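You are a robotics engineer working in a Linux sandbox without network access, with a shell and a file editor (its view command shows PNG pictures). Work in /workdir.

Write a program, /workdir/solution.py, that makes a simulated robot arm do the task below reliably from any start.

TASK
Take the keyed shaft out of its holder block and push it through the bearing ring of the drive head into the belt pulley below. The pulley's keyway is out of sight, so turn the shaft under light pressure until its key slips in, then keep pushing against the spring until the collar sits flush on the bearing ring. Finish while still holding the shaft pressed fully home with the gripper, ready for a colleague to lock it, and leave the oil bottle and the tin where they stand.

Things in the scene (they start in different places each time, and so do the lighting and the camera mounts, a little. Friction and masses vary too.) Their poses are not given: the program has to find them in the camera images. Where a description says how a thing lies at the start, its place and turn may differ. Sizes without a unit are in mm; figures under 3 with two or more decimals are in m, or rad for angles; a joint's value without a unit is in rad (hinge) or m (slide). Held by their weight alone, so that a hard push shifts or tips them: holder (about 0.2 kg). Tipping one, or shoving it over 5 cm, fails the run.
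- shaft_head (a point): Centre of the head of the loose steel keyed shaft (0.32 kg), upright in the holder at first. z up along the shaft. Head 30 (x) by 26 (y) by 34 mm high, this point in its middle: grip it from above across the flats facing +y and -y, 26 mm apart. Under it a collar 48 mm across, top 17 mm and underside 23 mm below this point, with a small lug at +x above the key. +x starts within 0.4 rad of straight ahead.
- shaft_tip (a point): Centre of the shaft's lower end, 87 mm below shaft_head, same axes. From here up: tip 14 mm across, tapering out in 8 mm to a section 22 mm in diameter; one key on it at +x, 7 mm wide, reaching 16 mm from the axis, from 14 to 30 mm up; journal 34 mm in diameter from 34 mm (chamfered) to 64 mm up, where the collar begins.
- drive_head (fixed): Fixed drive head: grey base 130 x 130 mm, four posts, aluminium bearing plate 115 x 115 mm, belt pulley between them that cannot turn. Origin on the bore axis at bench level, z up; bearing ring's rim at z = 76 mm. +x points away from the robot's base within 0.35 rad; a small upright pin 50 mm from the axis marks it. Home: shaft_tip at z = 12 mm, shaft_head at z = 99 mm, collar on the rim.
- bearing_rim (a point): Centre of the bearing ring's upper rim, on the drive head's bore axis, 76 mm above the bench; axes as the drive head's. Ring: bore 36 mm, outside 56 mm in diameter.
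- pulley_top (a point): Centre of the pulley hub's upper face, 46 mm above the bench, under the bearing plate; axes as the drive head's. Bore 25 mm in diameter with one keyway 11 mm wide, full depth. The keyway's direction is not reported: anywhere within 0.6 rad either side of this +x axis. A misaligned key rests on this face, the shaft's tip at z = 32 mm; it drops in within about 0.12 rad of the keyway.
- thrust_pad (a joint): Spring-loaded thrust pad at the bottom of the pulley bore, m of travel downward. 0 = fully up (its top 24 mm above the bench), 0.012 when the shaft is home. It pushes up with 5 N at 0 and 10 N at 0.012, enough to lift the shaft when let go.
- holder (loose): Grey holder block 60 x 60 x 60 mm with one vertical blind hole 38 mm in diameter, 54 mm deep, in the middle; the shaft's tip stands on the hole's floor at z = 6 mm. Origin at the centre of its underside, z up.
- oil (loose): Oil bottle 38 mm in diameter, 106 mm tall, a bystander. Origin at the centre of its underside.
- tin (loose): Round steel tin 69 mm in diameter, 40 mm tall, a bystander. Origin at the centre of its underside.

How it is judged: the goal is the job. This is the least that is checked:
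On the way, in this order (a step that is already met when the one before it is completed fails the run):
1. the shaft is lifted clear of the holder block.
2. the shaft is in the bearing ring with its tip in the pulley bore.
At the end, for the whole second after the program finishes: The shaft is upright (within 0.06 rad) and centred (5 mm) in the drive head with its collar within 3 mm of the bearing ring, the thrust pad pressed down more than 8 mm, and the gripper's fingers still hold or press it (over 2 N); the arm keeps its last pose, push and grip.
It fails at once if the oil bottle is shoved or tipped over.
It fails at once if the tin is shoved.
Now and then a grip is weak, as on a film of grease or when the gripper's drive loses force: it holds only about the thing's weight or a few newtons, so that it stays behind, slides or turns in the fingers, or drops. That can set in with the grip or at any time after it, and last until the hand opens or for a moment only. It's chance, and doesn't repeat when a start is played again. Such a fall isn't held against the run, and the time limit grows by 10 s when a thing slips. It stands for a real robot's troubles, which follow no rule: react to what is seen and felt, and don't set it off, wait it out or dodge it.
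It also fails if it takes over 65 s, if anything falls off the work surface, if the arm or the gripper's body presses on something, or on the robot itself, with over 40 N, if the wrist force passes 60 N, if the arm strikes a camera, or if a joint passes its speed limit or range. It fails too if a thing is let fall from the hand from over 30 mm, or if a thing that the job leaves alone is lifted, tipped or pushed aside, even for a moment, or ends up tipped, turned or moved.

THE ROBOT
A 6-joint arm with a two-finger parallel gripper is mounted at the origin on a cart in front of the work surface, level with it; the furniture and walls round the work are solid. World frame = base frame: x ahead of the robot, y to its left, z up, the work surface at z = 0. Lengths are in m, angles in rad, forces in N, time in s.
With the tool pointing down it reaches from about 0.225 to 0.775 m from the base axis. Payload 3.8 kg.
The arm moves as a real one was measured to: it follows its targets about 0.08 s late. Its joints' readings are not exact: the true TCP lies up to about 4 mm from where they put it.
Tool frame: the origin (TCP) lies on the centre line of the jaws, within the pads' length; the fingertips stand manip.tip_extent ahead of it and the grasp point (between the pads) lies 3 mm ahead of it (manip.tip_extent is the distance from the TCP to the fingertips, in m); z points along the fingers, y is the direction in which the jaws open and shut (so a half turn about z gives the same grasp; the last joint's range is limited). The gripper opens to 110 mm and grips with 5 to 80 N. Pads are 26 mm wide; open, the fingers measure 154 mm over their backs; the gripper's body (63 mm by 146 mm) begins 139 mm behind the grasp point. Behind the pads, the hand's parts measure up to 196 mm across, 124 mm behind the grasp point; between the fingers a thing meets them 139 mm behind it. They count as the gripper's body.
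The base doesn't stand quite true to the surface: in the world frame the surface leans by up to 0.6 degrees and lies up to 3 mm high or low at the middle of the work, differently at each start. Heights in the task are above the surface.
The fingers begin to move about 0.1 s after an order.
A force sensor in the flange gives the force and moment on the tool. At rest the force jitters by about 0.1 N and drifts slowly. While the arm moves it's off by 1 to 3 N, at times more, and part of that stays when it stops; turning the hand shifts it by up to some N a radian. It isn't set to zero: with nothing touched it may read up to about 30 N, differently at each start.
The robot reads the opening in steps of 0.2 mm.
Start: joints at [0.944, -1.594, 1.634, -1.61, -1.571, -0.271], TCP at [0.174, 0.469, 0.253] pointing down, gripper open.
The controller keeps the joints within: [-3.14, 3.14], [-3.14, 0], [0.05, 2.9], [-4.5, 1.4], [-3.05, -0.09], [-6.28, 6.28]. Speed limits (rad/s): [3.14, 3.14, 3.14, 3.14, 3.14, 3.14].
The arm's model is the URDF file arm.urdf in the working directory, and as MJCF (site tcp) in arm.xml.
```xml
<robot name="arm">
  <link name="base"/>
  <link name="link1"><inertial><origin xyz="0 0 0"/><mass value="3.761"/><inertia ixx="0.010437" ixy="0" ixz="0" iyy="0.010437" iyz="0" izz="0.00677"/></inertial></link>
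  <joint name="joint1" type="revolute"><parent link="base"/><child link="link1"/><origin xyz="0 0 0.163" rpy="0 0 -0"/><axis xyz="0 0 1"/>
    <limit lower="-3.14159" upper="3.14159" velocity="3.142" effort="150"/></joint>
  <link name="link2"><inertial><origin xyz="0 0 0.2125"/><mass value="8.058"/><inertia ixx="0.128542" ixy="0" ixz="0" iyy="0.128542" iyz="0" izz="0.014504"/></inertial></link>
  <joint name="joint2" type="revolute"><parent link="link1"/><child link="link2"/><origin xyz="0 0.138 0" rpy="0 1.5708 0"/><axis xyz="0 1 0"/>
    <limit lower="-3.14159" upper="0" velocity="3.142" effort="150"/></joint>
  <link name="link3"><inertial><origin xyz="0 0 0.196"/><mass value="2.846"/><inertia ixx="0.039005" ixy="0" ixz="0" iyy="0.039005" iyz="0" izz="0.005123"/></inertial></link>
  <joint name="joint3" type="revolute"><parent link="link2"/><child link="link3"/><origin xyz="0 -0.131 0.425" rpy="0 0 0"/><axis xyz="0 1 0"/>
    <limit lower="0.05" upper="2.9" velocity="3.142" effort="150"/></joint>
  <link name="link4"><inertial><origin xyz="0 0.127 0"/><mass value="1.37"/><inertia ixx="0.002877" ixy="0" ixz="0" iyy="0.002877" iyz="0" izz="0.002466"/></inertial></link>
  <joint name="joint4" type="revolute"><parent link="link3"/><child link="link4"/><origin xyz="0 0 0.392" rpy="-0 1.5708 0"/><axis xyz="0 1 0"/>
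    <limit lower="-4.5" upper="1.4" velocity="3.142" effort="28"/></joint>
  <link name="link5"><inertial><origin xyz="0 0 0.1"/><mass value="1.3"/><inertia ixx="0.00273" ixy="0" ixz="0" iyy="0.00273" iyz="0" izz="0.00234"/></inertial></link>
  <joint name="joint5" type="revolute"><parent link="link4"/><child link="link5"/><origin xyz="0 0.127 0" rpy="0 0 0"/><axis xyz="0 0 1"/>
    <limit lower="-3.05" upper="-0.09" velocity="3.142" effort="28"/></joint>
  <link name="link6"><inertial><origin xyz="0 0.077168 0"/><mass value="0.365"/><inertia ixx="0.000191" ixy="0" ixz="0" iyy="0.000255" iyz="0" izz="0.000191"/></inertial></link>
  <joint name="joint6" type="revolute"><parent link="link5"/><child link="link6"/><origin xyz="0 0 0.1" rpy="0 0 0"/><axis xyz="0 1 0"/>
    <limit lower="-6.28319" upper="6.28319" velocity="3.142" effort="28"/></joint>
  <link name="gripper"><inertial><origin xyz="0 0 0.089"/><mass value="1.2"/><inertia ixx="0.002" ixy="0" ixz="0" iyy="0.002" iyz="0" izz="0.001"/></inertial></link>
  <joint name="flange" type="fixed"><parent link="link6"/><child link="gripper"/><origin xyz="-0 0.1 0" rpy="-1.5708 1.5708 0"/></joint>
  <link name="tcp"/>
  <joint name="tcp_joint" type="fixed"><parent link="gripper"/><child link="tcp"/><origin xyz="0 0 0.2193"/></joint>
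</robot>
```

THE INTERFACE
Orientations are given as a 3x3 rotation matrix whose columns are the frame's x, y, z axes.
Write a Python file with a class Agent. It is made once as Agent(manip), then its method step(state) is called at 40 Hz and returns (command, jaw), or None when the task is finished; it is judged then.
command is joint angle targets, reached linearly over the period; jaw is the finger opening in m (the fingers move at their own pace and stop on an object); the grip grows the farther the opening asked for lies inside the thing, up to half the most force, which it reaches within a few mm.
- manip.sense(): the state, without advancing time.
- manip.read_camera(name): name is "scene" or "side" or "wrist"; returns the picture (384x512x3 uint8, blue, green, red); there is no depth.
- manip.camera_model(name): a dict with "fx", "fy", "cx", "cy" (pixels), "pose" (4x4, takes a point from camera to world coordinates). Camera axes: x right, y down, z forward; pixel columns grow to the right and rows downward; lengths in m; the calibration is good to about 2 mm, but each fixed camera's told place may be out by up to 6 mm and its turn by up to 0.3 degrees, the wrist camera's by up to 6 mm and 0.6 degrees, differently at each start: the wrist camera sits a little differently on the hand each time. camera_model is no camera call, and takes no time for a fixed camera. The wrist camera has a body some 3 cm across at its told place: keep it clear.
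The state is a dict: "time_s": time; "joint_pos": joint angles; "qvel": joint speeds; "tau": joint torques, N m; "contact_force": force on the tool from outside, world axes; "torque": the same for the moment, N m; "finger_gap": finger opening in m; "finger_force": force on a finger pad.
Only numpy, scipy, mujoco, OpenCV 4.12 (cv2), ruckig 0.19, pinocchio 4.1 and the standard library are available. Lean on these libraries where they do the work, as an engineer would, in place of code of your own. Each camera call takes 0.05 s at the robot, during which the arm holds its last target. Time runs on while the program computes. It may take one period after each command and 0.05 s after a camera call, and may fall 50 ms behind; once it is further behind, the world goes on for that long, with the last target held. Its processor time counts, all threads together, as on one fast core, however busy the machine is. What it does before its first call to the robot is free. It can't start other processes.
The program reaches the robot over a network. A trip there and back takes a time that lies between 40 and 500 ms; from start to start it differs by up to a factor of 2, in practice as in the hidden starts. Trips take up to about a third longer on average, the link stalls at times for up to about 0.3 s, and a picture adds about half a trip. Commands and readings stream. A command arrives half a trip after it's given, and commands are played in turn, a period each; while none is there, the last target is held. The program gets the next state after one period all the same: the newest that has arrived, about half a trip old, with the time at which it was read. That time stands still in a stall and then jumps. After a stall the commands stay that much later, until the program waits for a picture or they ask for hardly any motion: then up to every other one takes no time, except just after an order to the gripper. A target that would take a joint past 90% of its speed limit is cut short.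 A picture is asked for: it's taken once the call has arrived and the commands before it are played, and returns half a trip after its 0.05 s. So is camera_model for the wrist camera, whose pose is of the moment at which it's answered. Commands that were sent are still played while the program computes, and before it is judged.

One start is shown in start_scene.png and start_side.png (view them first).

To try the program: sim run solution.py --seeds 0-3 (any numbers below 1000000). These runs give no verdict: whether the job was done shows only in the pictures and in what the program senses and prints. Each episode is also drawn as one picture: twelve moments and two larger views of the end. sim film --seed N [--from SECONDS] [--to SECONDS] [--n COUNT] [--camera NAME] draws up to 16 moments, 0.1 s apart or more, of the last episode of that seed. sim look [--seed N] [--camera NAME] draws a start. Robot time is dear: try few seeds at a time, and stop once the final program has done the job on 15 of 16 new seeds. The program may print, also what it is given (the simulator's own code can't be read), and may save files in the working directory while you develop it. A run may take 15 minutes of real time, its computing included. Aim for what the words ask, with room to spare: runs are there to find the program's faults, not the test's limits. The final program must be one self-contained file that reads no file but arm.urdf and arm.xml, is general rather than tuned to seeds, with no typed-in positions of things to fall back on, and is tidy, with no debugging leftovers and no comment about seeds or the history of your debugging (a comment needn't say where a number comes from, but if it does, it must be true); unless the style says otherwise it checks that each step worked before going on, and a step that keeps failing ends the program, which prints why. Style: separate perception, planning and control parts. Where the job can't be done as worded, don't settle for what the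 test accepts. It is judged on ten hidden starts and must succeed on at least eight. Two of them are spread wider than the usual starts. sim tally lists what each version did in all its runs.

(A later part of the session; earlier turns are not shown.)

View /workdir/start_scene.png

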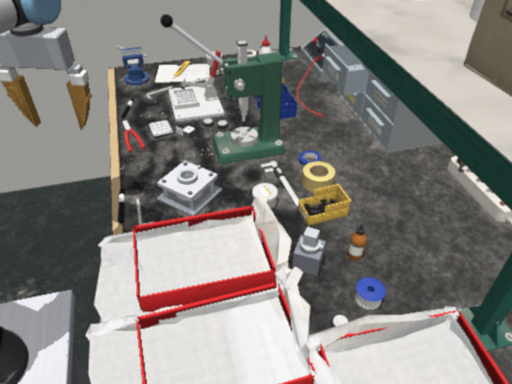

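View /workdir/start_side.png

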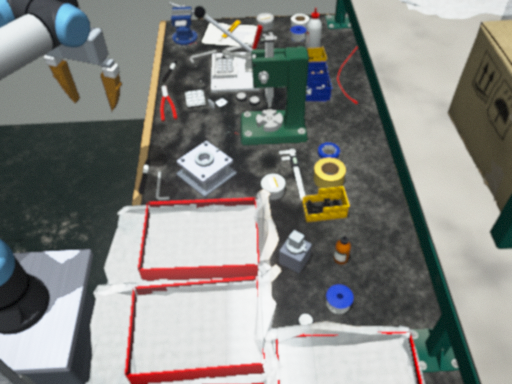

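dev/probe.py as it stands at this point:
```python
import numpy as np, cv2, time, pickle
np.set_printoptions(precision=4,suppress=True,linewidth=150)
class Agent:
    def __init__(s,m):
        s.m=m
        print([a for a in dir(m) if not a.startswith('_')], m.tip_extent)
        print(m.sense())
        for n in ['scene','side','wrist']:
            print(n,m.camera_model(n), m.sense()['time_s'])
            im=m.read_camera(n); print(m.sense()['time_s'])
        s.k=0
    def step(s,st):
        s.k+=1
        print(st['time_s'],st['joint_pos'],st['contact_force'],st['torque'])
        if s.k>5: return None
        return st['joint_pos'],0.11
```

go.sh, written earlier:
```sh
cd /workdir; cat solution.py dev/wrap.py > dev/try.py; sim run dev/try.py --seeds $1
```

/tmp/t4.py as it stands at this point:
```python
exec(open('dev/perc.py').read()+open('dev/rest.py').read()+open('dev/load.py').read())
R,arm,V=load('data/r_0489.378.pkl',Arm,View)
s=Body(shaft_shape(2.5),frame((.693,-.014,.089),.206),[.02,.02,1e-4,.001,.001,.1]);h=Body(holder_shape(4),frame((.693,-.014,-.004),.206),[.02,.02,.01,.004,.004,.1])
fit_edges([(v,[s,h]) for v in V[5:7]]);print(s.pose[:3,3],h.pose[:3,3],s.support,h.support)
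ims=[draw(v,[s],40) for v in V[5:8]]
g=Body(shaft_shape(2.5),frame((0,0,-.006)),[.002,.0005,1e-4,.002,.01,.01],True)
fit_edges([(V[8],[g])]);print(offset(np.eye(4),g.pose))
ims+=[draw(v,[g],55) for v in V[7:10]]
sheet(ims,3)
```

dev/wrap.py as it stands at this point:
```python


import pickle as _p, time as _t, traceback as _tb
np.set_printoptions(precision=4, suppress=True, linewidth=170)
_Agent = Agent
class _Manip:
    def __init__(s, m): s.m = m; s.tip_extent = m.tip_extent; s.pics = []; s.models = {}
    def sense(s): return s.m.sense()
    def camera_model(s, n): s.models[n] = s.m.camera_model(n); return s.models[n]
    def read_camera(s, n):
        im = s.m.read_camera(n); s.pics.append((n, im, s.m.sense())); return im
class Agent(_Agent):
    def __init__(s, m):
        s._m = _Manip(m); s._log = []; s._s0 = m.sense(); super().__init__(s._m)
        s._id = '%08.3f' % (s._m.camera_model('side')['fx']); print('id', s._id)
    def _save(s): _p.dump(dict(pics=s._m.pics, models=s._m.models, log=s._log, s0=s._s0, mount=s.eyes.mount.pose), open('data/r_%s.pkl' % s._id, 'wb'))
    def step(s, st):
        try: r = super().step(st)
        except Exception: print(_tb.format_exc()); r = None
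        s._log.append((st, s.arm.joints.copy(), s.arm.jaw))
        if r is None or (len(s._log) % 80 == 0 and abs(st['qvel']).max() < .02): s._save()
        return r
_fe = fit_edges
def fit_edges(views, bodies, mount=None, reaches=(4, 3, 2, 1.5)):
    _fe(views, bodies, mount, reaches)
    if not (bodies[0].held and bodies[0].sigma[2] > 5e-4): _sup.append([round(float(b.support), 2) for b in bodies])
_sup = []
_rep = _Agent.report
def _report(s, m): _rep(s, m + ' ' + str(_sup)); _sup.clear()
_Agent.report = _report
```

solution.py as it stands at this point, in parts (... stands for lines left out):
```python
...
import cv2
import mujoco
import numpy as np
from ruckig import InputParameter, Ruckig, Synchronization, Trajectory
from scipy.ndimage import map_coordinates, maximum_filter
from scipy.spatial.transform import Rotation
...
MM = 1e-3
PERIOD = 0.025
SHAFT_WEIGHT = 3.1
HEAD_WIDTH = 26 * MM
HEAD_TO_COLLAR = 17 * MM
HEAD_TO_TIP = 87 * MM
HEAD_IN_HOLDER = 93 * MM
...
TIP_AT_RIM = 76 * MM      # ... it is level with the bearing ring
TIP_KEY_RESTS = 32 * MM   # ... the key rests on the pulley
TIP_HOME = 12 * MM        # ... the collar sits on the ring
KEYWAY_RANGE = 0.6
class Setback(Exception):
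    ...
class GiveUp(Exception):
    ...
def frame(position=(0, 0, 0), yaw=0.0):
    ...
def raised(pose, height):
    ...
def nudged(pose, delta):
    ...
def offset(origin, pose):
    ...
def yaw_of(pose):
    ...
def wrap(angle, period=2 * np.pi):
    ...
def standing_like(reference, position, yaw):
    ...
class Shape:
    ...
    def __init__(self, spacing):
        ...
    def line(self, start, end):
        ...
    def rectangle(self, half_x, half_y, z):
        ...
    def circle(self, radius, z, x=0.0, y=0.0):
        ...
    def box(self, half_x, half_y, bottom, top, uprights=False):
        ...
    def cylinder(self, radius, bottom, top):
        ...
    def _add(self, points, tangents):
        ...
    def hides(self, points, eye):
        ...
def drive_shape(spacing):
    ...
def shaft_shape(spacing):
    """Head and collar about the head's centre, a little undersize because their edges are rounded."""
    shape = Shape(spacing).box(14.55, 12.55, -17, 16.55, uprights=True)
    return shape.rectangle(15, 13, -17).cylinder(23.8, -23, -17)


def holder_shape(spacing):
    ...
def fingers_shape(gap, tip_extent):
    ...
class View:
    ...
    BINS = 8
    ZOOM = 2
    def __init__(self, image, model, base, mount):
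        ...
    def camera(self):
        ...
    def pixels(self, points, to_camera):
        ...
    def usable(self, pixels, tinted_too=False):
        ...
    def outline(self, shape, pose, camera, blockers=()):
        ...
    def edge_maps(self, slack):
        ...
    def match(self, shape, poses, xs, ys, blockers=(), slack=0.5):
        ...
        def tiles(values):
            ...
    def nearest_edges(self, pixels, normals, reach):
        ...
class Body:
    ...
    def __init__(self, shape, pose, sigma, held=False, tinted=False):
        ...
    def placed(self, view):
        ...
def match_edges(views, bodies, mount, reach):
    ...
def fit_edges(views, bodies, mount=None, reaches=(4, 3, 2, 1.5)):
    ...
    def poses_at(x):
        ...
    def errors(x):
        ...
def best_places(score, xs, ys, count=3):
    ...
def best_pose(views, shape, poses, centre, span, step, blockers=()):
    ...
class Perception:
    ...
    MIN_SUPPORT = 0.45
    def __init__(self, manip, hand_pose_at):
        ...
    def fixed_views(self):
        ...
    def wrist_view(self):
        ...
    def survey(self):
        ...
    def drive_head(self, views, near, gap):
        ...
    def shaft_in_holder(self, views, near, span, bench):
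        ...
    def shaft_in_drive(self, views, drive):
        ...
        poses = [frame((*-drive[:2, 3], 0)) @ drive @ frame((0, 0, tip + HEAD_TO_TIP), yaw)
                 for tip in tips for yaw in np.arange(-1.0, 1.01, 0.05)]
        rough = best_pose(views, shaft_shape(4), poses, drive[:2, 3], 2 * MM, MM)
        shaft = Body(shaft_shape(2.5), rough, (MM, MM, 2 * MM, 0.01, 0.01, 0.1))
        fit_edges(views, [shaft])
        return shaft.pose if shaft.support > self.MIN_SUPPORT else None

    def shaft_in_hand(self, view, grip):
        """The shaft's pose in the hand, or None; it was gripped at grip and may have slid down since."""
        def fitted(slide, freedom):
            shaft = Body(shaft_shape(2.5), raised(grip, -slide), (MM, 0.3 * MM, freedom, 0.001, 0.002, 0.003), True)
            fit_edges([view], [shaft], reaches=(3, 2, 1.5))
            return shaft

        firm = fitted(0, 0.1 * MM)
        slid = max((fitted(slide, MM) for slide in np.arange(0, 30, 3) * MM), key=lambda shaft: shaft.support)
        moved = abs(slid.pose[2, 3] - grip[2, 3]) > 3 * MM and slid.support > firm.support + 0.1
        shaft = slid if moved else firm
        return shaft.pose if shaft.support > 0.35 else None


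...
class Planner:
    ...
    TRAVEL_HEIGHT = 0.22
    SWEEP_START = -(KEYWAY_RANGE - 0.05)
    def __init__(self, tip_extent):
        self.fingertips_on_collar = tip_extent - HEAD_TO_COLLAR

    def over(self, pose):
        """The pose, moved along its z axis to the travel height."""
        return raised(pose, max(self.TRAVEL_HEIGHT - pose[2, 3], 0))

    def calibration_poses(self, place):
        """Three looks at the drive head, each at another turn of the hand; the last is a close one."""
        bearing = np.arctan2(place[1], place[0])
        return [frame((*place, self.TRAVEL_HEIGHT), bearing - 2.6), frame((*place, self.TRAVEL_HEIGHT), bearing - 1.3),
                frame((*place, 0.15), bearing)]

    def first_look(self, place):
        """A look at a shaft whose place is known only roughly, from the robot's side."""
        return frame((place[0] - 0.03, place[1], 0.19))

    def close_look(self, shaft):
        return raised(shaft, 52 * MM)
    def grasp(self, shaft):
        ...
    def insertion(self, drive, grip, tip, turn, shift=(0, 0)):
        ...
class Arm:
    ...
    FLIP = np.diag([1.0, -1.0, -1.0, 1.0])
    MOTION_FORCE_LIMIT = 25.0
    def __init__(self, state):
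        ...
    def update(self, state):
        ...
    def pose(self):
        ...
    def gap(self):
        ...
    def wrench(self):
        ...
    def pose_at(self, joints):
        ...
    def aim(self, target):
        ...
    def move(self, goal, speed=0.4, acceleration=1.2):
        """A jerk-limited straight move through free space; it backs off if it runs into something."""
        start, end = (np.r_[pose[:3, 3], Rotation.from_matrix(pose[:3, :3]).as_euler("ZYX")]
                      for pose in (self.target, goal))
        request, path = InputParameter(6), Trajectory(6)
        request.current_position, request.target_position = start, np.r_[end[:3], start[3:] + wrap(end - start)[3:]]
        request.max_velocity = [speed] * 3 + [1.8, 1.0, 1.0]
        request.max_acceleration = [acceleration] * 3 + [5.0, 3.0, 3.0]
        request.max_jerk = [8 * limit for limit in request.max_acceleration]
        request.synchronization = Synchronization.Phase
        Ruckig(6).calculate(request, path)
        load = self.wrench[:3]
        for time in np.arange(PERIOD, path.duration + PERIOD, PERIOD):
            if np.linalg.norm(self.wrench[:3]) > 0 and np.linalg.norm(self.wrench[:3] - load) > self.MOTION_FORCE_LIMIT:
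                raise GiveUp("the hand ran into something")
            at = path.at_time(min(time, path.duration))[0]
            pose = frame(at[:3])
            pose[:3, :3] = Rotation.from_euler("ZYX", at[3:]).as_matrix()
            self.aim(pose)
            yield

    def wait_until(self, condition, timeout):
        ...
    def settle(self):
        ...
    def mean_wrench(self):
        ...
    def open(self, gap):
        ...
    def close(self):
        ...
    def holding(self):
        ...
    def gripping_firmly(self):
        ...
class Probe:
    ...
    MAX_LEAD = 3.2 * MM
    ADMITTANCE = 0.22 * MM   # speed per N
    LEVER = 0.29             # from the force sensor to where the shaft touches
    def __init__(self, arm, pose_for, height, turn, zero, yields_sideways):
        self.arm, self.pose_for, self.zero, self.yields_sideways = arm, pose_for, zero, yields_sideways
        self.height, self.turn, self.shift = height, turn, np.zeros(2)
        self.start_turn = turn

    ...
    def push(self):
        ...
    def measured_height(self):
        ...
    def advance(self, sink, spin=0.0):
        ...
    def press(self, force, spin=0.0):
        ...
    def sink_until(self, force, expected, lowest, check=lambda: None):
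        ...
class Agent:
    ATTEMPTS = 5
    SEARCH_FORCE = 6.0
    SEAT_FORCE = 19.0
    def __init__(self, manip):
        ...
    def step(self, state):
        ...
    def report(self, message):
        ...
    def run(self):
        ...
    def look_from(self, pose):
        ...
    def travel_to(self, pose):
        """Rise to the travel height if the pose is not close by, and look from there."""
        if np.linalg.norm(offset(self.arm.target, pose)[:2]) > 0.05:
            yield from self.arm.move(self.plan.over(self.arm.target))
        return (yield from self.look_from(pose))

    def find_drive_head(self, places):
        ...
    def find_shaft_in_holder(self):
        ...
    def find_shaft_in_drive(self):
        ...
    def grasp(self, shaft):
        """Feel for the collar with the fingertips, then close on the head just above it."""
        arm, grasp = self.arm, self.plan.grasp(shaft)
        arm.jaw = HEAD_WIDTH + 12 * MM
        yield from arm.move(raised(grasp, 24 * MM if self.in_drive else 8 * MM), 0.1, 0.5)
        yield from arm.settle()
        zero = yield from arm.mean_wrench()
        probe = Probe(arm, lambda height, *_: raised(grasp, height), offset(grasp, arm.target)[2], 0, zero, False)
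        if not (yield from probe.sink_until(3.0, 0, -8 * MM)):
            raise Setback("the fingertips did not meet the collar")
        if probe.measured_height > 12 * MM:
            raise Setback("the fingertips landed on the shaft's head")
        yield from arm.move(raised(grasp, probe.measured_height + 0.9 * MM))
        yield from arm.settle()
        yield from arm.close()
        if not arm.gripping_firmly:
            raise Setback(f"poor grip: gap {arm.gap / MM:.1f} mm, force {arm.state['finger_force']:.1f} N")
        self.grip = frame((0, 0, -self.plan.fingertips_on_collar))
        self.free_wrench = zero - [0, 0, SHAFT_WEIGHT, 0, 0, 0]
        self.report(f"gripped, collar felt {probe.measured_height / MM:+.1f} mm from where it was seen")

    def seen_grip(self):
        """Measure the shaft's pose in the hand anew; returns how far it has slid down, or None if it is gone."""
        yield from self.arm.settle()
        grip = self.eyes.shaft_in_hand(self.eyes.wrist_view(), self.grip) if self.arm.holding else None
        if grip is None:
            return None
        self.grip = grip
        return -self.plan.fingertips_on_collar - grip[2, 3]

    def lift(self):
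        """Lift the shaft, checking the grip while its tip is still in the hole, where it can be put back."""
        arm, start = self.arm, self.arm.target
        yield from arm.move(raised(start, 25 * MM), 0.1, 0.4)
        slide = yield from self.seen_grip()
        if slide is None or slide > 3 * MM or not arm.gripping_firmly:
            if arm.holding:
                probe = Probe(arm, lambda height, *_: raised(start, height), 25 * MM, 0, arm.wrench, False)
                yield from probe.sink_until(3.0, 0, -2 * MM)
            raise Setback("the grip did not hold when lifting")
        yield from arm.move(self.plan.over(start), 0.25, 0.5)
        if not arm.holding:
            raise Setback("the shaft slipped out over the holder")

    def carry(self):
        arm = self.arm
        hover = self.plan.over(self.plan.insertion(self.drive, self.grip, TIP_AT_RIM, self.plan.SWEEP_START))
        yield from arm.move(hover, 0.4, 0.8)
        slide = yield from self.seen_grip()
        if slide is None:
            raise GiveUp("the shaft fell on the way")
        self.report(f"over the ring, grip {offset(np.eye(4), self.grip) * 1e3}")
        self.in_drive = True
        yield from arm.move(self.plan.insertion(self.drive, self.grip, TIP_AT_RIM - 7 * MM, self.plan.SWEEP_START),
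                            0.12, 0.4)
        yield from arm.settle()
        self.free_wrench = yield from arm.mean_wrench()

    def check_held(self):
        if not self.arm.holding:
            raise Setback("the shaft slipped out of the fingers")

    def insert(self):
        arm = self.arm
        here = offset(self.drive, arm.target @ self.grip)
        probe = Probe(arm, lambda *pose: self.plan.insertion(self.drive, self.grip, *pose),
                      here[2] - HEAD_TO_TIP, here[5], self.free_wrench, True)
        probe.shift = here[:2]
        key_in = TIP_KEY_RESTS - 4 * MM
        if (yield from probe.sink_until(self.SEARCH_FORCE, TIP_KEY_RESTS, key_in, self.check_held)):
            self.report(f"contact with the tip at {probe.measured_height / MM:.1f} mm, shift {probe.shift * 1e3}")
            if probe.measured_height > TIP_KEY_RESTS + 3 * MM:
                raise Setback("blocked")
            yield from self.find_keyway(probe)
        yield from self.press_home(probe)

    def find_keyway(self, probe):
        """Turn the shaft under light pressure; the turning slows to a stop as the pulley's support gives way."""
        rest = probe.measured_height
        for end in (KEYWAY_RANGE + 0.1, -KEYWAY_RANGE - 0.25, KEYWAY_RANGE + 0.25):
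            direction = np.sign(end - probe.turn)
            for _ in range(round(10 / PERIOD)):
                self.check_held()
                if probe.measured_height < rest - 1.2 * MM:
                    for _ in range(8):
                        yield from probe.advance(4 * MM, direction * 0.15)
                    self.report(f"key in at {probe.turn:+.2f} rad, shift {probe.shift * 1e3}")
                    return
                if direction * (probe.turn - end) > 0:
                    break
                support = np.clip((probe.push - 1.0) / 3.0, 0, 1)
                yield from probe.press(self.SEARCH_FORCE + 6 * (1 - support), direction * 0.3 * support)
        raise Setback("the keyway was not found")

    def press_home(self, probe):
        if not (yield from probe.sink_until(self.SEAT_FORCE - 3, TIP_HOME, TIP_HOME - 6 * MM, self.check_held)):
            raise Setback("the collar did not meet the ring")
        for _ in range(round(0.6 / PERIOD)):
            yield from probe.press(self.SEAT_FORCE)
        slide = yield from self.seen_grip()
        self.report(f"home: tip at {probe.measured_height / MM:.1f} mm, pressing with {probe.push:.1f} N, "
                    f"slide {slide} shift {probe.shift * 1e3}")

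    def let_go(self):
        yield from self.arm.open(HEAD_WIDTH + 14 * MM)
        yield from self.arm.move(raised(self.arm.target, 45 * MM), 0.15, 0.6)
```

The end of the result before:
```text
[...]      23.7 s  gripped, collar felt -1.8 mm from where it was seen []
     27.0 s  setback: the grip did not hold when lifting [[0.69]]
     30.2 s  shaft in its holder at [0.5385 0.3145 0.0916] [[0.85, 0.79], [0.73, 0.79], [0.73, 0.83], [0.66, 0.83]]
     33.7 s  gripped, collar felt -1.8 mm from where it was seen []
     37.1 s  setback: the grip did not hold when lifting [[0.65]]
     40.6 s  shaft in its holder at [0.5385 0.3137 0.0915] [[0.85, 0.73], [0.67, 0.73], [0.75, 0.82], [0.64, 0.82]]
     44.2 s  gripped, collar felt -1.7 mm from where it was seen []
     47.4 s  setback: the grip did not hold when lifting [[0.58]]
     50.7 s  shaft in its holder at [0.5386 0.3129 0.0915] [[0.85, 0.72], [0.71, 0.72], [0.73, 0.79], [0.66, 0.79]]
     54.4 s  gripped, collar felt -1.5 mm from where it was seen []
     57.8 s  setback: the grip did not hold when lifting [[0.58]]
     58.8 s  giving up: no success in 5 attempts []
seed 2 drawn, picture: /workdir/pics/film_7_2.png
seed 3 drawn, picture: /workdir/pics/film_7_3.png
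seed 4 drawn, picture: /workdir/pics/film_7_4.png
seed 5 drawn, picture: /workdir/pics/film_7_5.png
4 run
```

```bash
cd /workdir; mv data/r_0489.378.pkl data/r_s5.pkl; sed -i "s/s._id = '%08.3f' % (s._m.camera_model('side')\['fx'\])/s._id = '%05d' % (abs(s._m.camera_model('side')['pose'].sum()) * 1e7 % 1e5)/" dev/wrap.py
sed -i 's/v.st=st;/v.st=st;v.image=im;/' dev/load.py
cat > /tmp/t4.py <<'E'
exec(open('solution.py').read()+open('dev/load.py').read())
R,arm,V=load('data/r_s5.pkl',Arm,View)
ims=[]
for v in V:
  if v.st['finger_gap']<.03:
    print(v.st['finger_force'],v.st['contact_force'])
    grip=frame((0,0,-.005))
    def fitted(slide, freedom):
        shaft = Body(shaft_shape(2.5), raised(grip, -slide), (MM, 0.3 * MM, freedom, 0.001, 0.002, 0.003), True)
        fit_edges([v], [shaft], reaches=(3, 2, 1.5));return shaft
    f=fitted(0,1e-4);print(f.pose[:3,3]*1e3,f.support)
    S=[fitted(s*MM,MM) for s in range(0,30,3)];print([(round(s.pose[0,3]*1e3,1).item(),round(s.pose[2,3]*1e3,1).item(),round(float(s.support),2)) for s in S])
    ims+=[draw(v,[f],55),draw(v,[max(S,key=lambda s:s.support)],55)]
sheet(ims[:6:2]+ims[1:6:2],3)
E
python /tmp/t4.py
```

View /tmp/a.png

View /workdir/pics/film_7_4.png

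```text
39.99033334867022 [  1.1401 -13.5498  -5.5271]
[-0.1654 -0.1176 -5.0101] 0.54457456
[(0.2, -5.9, 0.67), (1.0, -8.0, 0.84), (-0.1, -11.0, 0.25), (0.5, -13.9, 0.31), (-0.6, -16.9, 0.29), (-0.3, -19.8, 0.35), (0.1, -22.8, 0.26), (0.6, -25.8, 0.23), (-0.3, -29.1, 0.25), (0.3, -32.0, 0.24)]
39.99337452595217 [  0.7818 -13.5693  -5.823 ]
[ 0.0641 -0.1134 -5.0103] 0.6883858
[(0.4, -6.0, 0.78), (1.1, -8.1, 0.84), (-0.2, -11.0, 0.27), (0.4, -14.0, 0.3), (-0.5, -16.9, 0.28), (-0.3, -19.8, 0.34), (0.1, -22.8, 0.25), (0.6, -25.8, 0.2), (-0.3, -29.1, 0.25), (0.4, -31.9, 0.24)]
39.99334741383791 [  1.1834 -13.5564  -5.1987]
[ 0.0163 -0.0857 -5.0113] 0.65409625
[(0.2, -5.9, 0.67), (1.0, -8.0, 0.84), (-0.2, -11.0, 0.24), (0.4, -14.0, 0.31), (-0.7, -16.9, 0.31), (-0.4, -19.8, 0.32), (0.2, -22.8, 0.23), (0.6, -25.8, 0.18), (-0.1, -29.1, 0.24), (0.4, -31.9, 0.27)]
39.992475501207174 [  0.6745 -13.6631  -5.3238]
[ 0.1809 -0.0167 -5.0076] 0.5784623
[(0.3, -6.0, 0.69), (0.9, -8.1, 0.78), (1.5, -10.1, 0.82), (0.2, -14.0, 0.32), (-0.5, -16.9, 0.36), (-0.1, -19.7, 0.33), (0.4, -22.7, 0.24), (-0.5, -26.1, 0.16), (0.0, -29.1, 0.21), (0.5, -31.9, 0.23)]
39.992066005743716 [  1.2396 -13.9203  -5.5477]
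[ 0.2359 -0.0141 -5.0061] 0.5789457
[(0.3, -5.9, 0.65), (0.9, -8.2, 0.74), (-0.2, -11.0, 0.26), (0.4, -13.9, 0.29), (-0.4, -16.9, 0.32), (-0.1, -19.7, 0.34), (0.6, -22.7, 0.22), (-0.3, -26.1, 0.16), (0.1, -29.1, 0.22), (0.6, -31.9, 0.25)]
```

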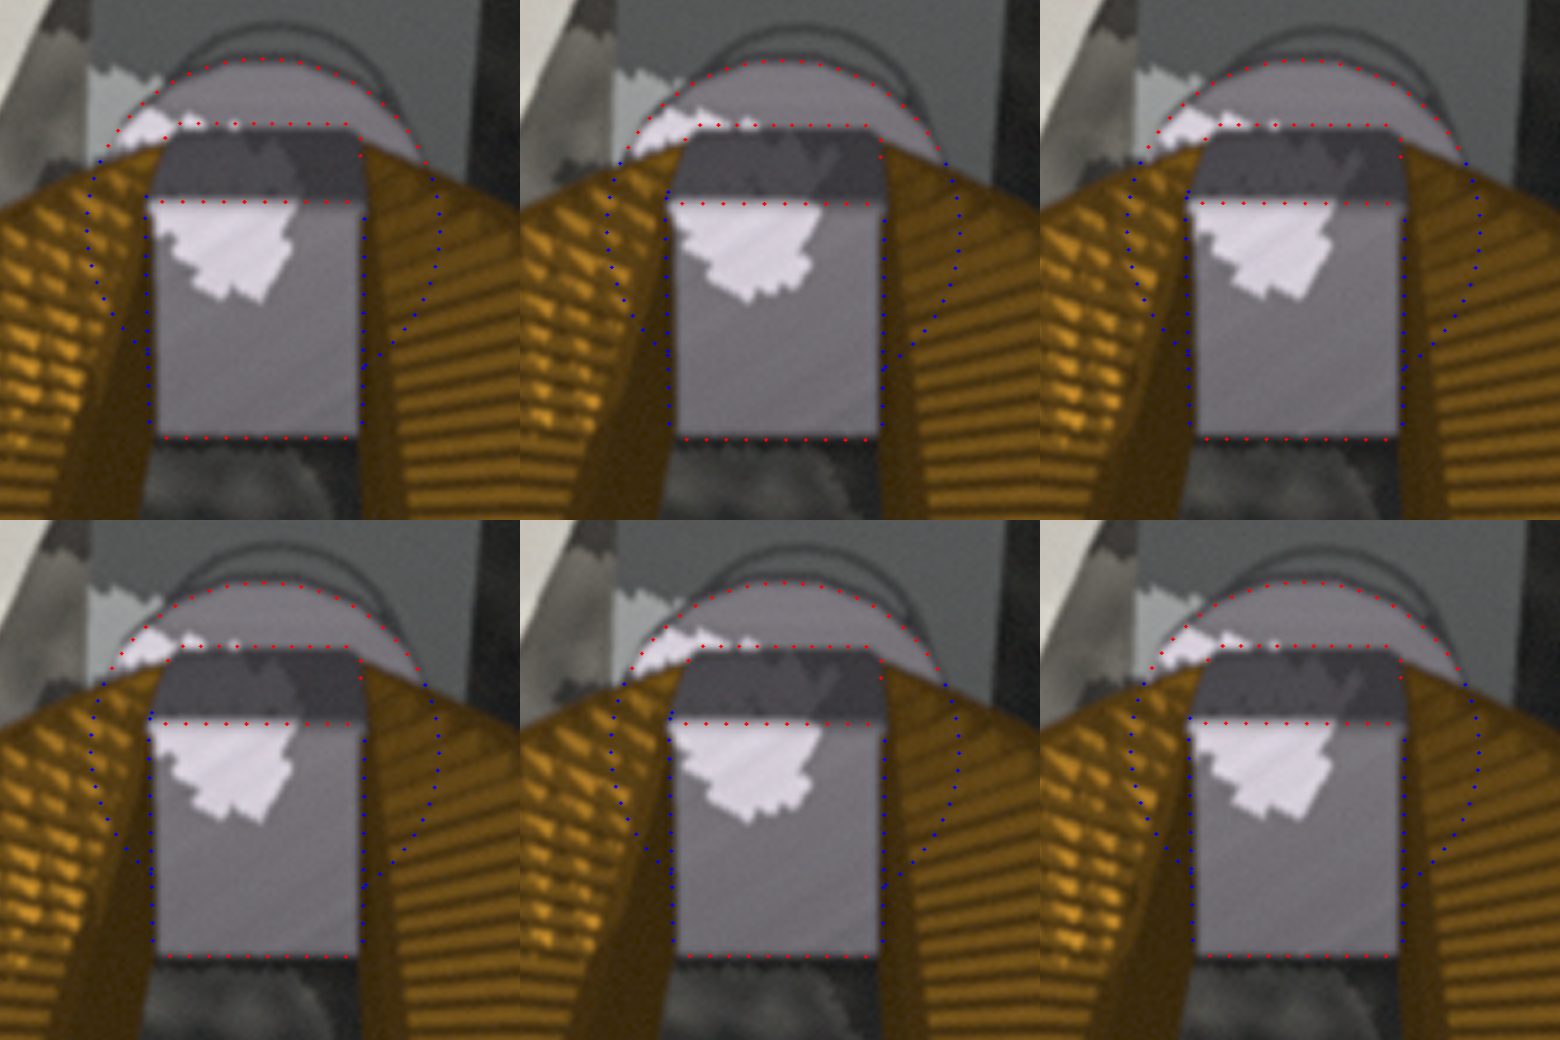

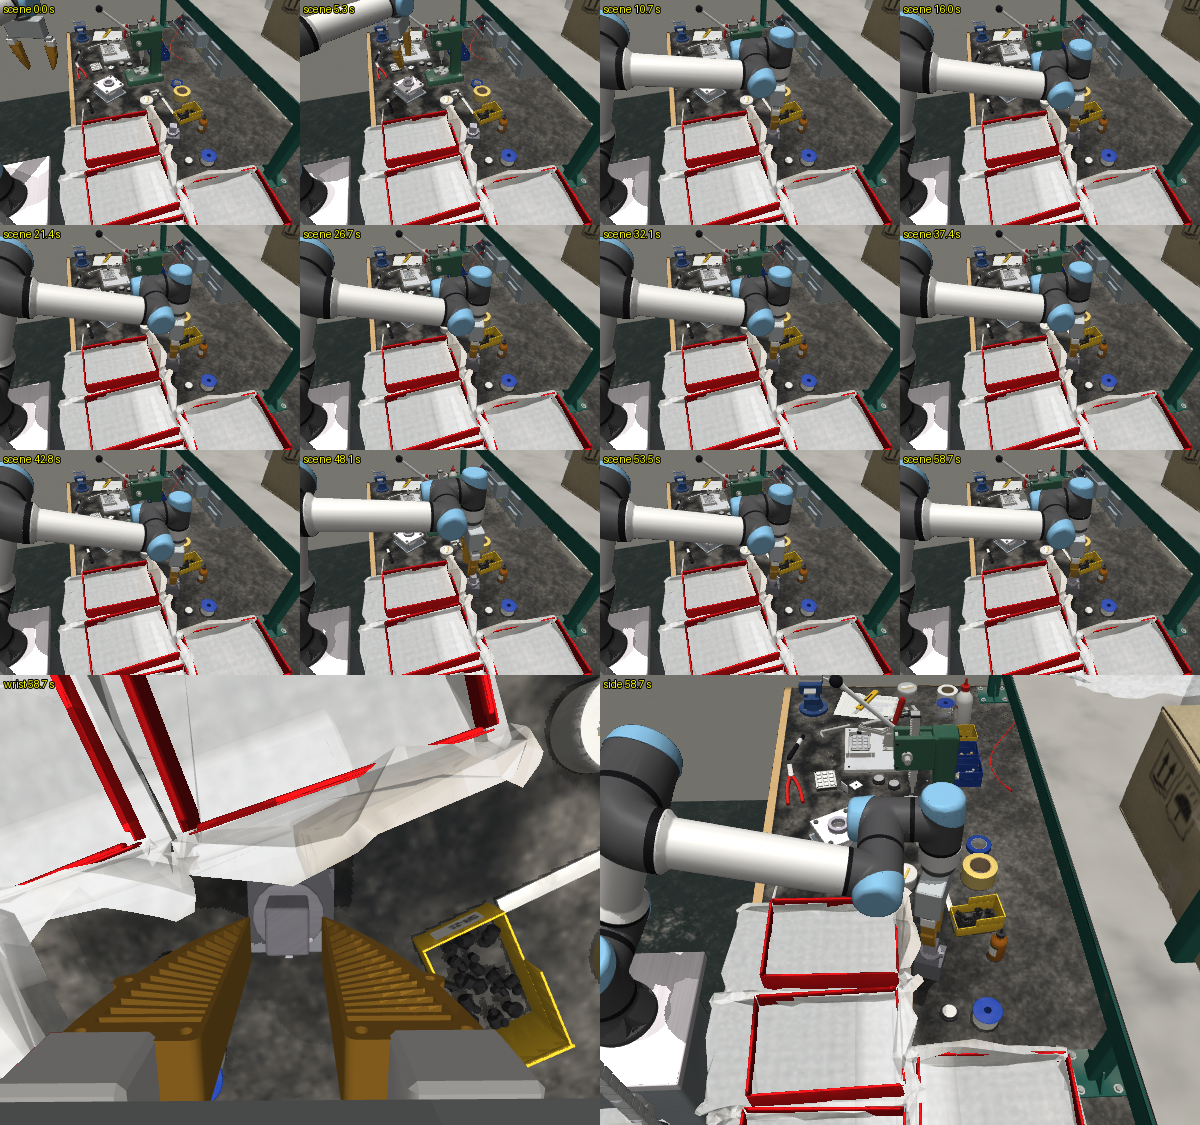

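```bash
cd /workdir; python - <<'E'
s=open('solution.py').read()
def rep(a,b):
    global s
    assert s.count(a)==1,a
    s=s.replace(a,b)
def between(a,b,new):
    global s
    i=s.index(a);j=s.index(b,i) if b else len(s);s=s[:i]+new+s[j:]
rep('shape.rectangle(15, 13, -17)','shape.rectangle(14.7, 12.7, -17)')
between('    def shaft_in_hand(','# -------','''    def shaft_in_hand(self, view, expected):
        """The pose in the hand of a shaft that has just been gripped at a depth known by touch."""
        shaft = Body(shaft_shape(2.5), expected, (MM, 0.3 * MM, 0.1 * MM, 0.001, 0.002, 0.003), held=True)
        fit_edges([view], [shaft], reaches=(3, 2, 1.5))
        return shaft.pose

    def slide(self, view, grip):
        """How far the shaft has slid down between the fingers since it was at grip; 0 unless that shows clearly."""
        def fitted(slide):
            shaft = Body(shaft_shape(2.5), raised(grip, -slide), (0.05 * MM, 0.05 * MM, MM, 1e-4, 1e-4, 1e-4), True)
            fit_edges([view], [shaft], reaches=(2, 1.5))
            return shaft

        fits = [fitted(slide) for slide in np.arange(0, 28, 2) * MM]
        best = max(fits, key=lambda shaft: shaft.support)
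        slide = grip[2, 3] - best.pose[2, 3]
        return slide if slide > 2.5 * MM and best.support > max(fits[0].support + 0.1, 0.35) else 0.0


''')
between('    def calibration_poses','    def first_look','''    def calibration_poses(self, place):
        """Three looks at the drive head at different turns of the hand, which turns a little short of it."""
        bearing = np.arctan2(place[1], place[0])
        short = place * (1 - 0.04 / np.linalg.norm(place))
        return [frame((*short, 0.2), bearing - 2.6), frame((*short, 0.2), bearing - 1.3), frame((*place, 0.14), bearing)]

''')
rep('it backs off if it runs into something','it ends the job if the hand runs into something')
rep('np.linalg.norm(self.wrench[:3]) > 0 and ','')
rep('        self.start_turn = turn\n','')
rep('''        if np.linalg.norm(offset(self.arm.target, pose)[:2]) > 0.05:
            yield from self.arm.move(self.plan.over(self.arm.target))
''','''        if np.linalg.norm(offset(self.arm.target, pose)[:2]) > 0.06:
            yield from self.arm.move(self.plan.over(self.arm.target))
''')
rep('''        self.grip = frame((0, 0, -self.plan.fingertips_on_collar))
''','''        self.grip = self.eyes.shaft_in_hand(self.eyes.wrist_view(), frame((0, 0, -self.plan.fingertips_on_collar)))
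        self.has_slid = False
''')
between('    def seen_grip','    def find_keyway','''    def check_held(self):
        if not self.arm.holding:
            raise Setback("the shaft slipped out of the fingers")

    def grip_is_sound(self):
        """Look whether the shaft has slid in the fingers, and allow for it if so."""
        yield from self.arm.settle()
        self.check_held()
        slide = self.eyes.slide(self.eyes.wrist_view(), self.grip)
        if slide:
            self.report(f"the shaft has slid {slide / MM:.0f} mm in the fingers")
            self.grip, self.has_slid = raised(self.grip, -slide), True
        return self.arm.gripping_firmly and not self.has_slid

    def lift(self):
        """Lift the shaft, checking the grip while its tip is still in the hole, where it can be put back."""
        arm, start = self.arm, self.arm.target
        yield from arm.move(raised(start, 22 * MM), 0.1, 0.4)
        if not (yield from self.grip_is_sound()):
            yield from arm.move(raised(start, 2 * MM), 0.05, 0.4)
            raise Setback("the grip did not hold when lifting")
        yield from arm.move(self.plan.over(start), 0.25, 0.5)
        self.check_held()

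    def carry(self):
        arm = self.arm
        hover = self.plan.over(self.plan.insertion(self.drive, self.grip, TIP_AT_RIM, self.plan.SWEEP_START))
        yield from arm.move(hover, 0.4, 0.8)
        self.in_drive = True
        yield from self.grip_is_sound()
        self.report(f"over the ring, grip {offset(np.eye(4), self.grip) * 1e3}")
        yield from arm.move(self.plan.insertion(self.drive, self.grip, TIP_AT_RIM - 7 * MM, self.plan.SWEEP_START),
                            0.12, 0.4)
        yield from arm.settle()
        self.check_held()
        self.free_wrench = yield from arm.mean_wrench()

    def insert(self):
        arm, grip = self.arm, self.grip
        here = offset(self.drive, arm.target @ grip)
        probe = Probe(arm, lambda *pose: self.plan.insertion(self.drive, grip, *pose),
                      here[2] - HEAD_TO_TIP, here[5], self.free_wrench, True)
        probe.shift = here[:2]
        key_in = TIP_KEY_RESTS - 4 * MM
        while (yield from probe.sink_until(self.SEARCH_FORCE, TIP_KEY_RESTS, key_in, self.check_held)):
            self.report(f"contact with the tip at {probe.measured_height / MM:.1f} mm, shift {probe.shift * 1e3}")
            if probe.measured_height < TIP_KEY_RESTS + 3 * MM:
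                yield from self.find_keyway(probe)
                break
            raise Setback("blocked")
        yield from self.press_home(probe)

''')
rep('''        slide = yield from self.seen_grip()
        self.report(f"home''','''        slide = yield from self.grip_is_sound()
        self.report(f"home''')
open('solution.py','w').write(s)
E
sed -i 's/bodies\[0\].sigma\[2\] > 5e-4/bodies[0].sigma[2] > 5e-4 and bodies[0].prior[2, 3] < -6e-3/' dev/wrap.py; bash dev/go.sh 4-9
```

```text
seed 4: ran (28.54 s, 2.1 s of it while the program computed)
  peaks (forces smoothed over 0.04 s; joint_speed as a share of its limit): {'wrist_N': 15.24, 'joint_speed': 0.57}
  printed:
    id 39706
      6.3 s  drive head at [0.457  0.4988 0.0001] [[0.88], [0.87, 0.69]]
     10.3 s  shaft in its holder at [0.6695 0.0924 0.0938] [[0.71, 0.5], [0.63, 0.5], [0.67, 0.5], [0.62, 0.5]]
     13.7 s  gripped, collar felt -1.0 mm from where it was seen [[0.47]]
     17.7 s  over the ring, grip [-0.071  -0.0272 -5.0049 -0.0024 -0.328  -0.0175] [[0.7], [0.8]]
     27.0 s  home: tip at 11.6 mm, pressing with 18.1 N, slide True shift [-0.1874  0.2772] [[0.85]]
seed 5: ran (35.21 s, 2.44 s of it while the program computed)
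  peaks (forces smoothed over 0.04 s; joint_speed as a share of its limit): {'wrist_N': 16.29, 'joint_speed': 0.57}
  printed:
    id 55986
      6.1 s  drive head at [ 0.4588  0.4615 -0.0014] [[0.9], [0.9, 0.61]]
      9.7 s  shaft in its holder at [0.5381 0.3165 0.0923] [[0.86, 0.81], [0.7, 0.81], [0.75, 0.83], [0.64, 0.83]]
     13.4 s  gripped, collar felt -2.4 mm from where it was seen [[0.79]]
     14.3 s  the shaft has slid 22 mm in the fingers [[0.1]]
     15.2 s  setback: the grip did not hold when lifting []
     18.5 s  shaft in its holder at [0.5384 0.3162 0.0921] [[0.85, 0.78], [0.7, 0.78], [0.78, 0.81], [0.6, 0.81]]
     22.3 s  gripped, collar felt -2.6 mm from where it was seen [[0.81]]
     25.7 s  over the ring, grip [ 0.3245 -0.0313 -5.0113 -0.0073 -0.7369  0.1021] [[0.91], [0.65]]
     33.6 s  home: tip at 12.5 mm, pressing with 18.0 N, slide True shift [-0.7287 -0.0025] [[0.78]]
seed 6: ran (29.62 s, 2.09 s of it while the program computed)
  peaks (forces smoothed over 0.04 s; joint_speed as a share of its limit): {'wrist_N': 17.59, 'joint_speed': 0.57}
  printed:
    id 25175
      6.4 s  drive head at [0.4279 0.4593 0.0012] [[0.87], [0.85, 0.63]]
     10.8 s  shaft in its holder at [ 0.6581 -0.0597  0.0932] [[0.79, 0.66], [0.66, 0.67], [0.77, 0.67], [0.63, 0.65]]
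     14.8 s  gripped, collar felt -2.1 mm from where it was seen [[0.94]]
     19.4 s  over the ring, grip [ 0.0792  0.0111 -5.0137  0.0026 -0.9168  0.0057] [[0.8], [0.74]]
     23.9 s  contact with the tip at 33.4 mm, shift [-0.0084  0.0005] []
     25.2 s  key in at -0.25 rad, shift [-0.1442 -0.1225] []
     28.0 s  home: tip at 13.1 mm, pressing with 18.6 N, slide True shift [-0.7097 -0.1289] [[0.71]]
seed 7: ran (31.56 s, 2.12 s of it while the program computed)
  peaks (forces smoothed over 0.04 s; joint_speed as a share of its limit): {'wrist_N': 17.52, 'joint_speed': 0.57}
  printed:
    id 89777
      6.3 s  drive head at [0.4522 0.4709 0.0002] [[0.87], [0.85, 0.65]]
     10.4 s  shaft in its holder at [0.6615 0.0505 0.0923] [[0.65, 0.49], [0.58, 0.49], [0.68, 0.49], [0.65, 0.49]]
     14.4 s  gripped, collar felt -2.0 mm from where it was seen [[0.89]]
     18.5 s  over the ring, grip [-0.2378 -0.0706 -5.0127 -0.0091 -0.7825  0.0006] [[0.9], [0.67]]
     22.9 s  contact with the tip at 33.2 mm, shift [-0.0057  0.0005] []
     26.2 s  key in at +0.32 rad, shift [-0.1502 -0.349 ] []
     29.9 s  home: tip at 12.9 mm, pressing with 17.9 N, slide True shift [-0.9071 -0.2554] [[0.56]]
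seed 8: ran (28.16 s, 2.17 s of it while the program computed)
  peaks (forces smoothed over 0.04 s; joint_speed as a share of its limit): {'wrist_N': 18.03, 'joint_speed': 0.57}
  printed:
    id 78809
      6.3 s  drive head at [ 0.3699  0.4427 -0.0023] [[0.88], [0.88, 0.86]]
     10.2 s  shaft in its holder at [0.7049 0.0532 0.0913] [[0.75, 0.85], [0.67, 0.85], [0.73, 0.87], [0.67, 0.87]]
     14.0 s  gripped, collar felt -1.7 mm from where it was seen [[0.6]]
     18.1 s  over the ring, grip [-0.0108  0.0147 -5.0085  0.0033 -0.6815  0.0317] [[0.76], [0.67]]
     22.5 s  contact with the tip at 33.2 mm, shift [-0.0054  0.001 ] []
     24.0 s  key in at -0.21 rad, shift [-0.1029 -0.1219] []
     26.6 s  home: tip at 13.0 mm, pressing with 18.5 N, slide True shift [-0.5295 -0.0362] [[0.56]]
seed 9: ran (29.45 s, 1.93 s of it while the program computed)
  peaks (forces smoothed over 0.04 s; joint_speed as a share of its limit): {'wrist_N': 14.21, 'joint_speed': 0.57}
  printed:
    id 61150
      5.8 s  drive head at [ 0.4378  0.4382 -0.003 ] [[0.85], [0.82, 0.56]]
      9.5 s  shaft in its holder at [0.677  0.1313 0.0912] [[0.8, 0.58], [0.7, 0.58], [0.74, 0.61], [0.67, 0.61]]
     13.1 s  gripped, collar felt -2.0 mm from where it was seen [[0.83]]
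     16.8 s  over the ring, grip [ 0.0621  0.0243 -5.0099 -0.0125 -0.671   0.0084] [[0.91], [0.52]]
     21.3 s  contact with the tip at 33.3 mm, shift [-0.0109  0.0016] []
     24.7 s  key in at +0.46 rad, shift [-0.1714 -0.4532] []
     27.9 s  home: tip at 10.9 mm, pressing with 17.8 N, slide True shift [-0.2133 -0.1779] [[0.39]]
seed 4 drawn, picture: /workdir/pics/film_13_4.png
seed 5 drawn, picture: /workdir/pics/film_13_5.png
seed 6 drawn, picture: /workdir/pics/film_13_6.png
seed 7 drawn, picture: /workdir/pics/film_13_7.png
seed 8 drawn, picture: /workdir/pics/film_13_8.png
seed 9 drawn, picture: /workdir/pics/film_13_9.png
6 run
```

```bash
cd /workdir; python dev/plot.py data/r_39706.pkl 18 27; cp /tmp/p.png /tmp/p1.png; python dev/plot.py data/r_61150.pkl 17 28; cp /tmp/p.png /tmp/p2.png;  python dev/plot.py data/r_55986.pkl 12 34
```

View /tmp/p1.png

View /tmp/p2.png

View /tmp/p.png

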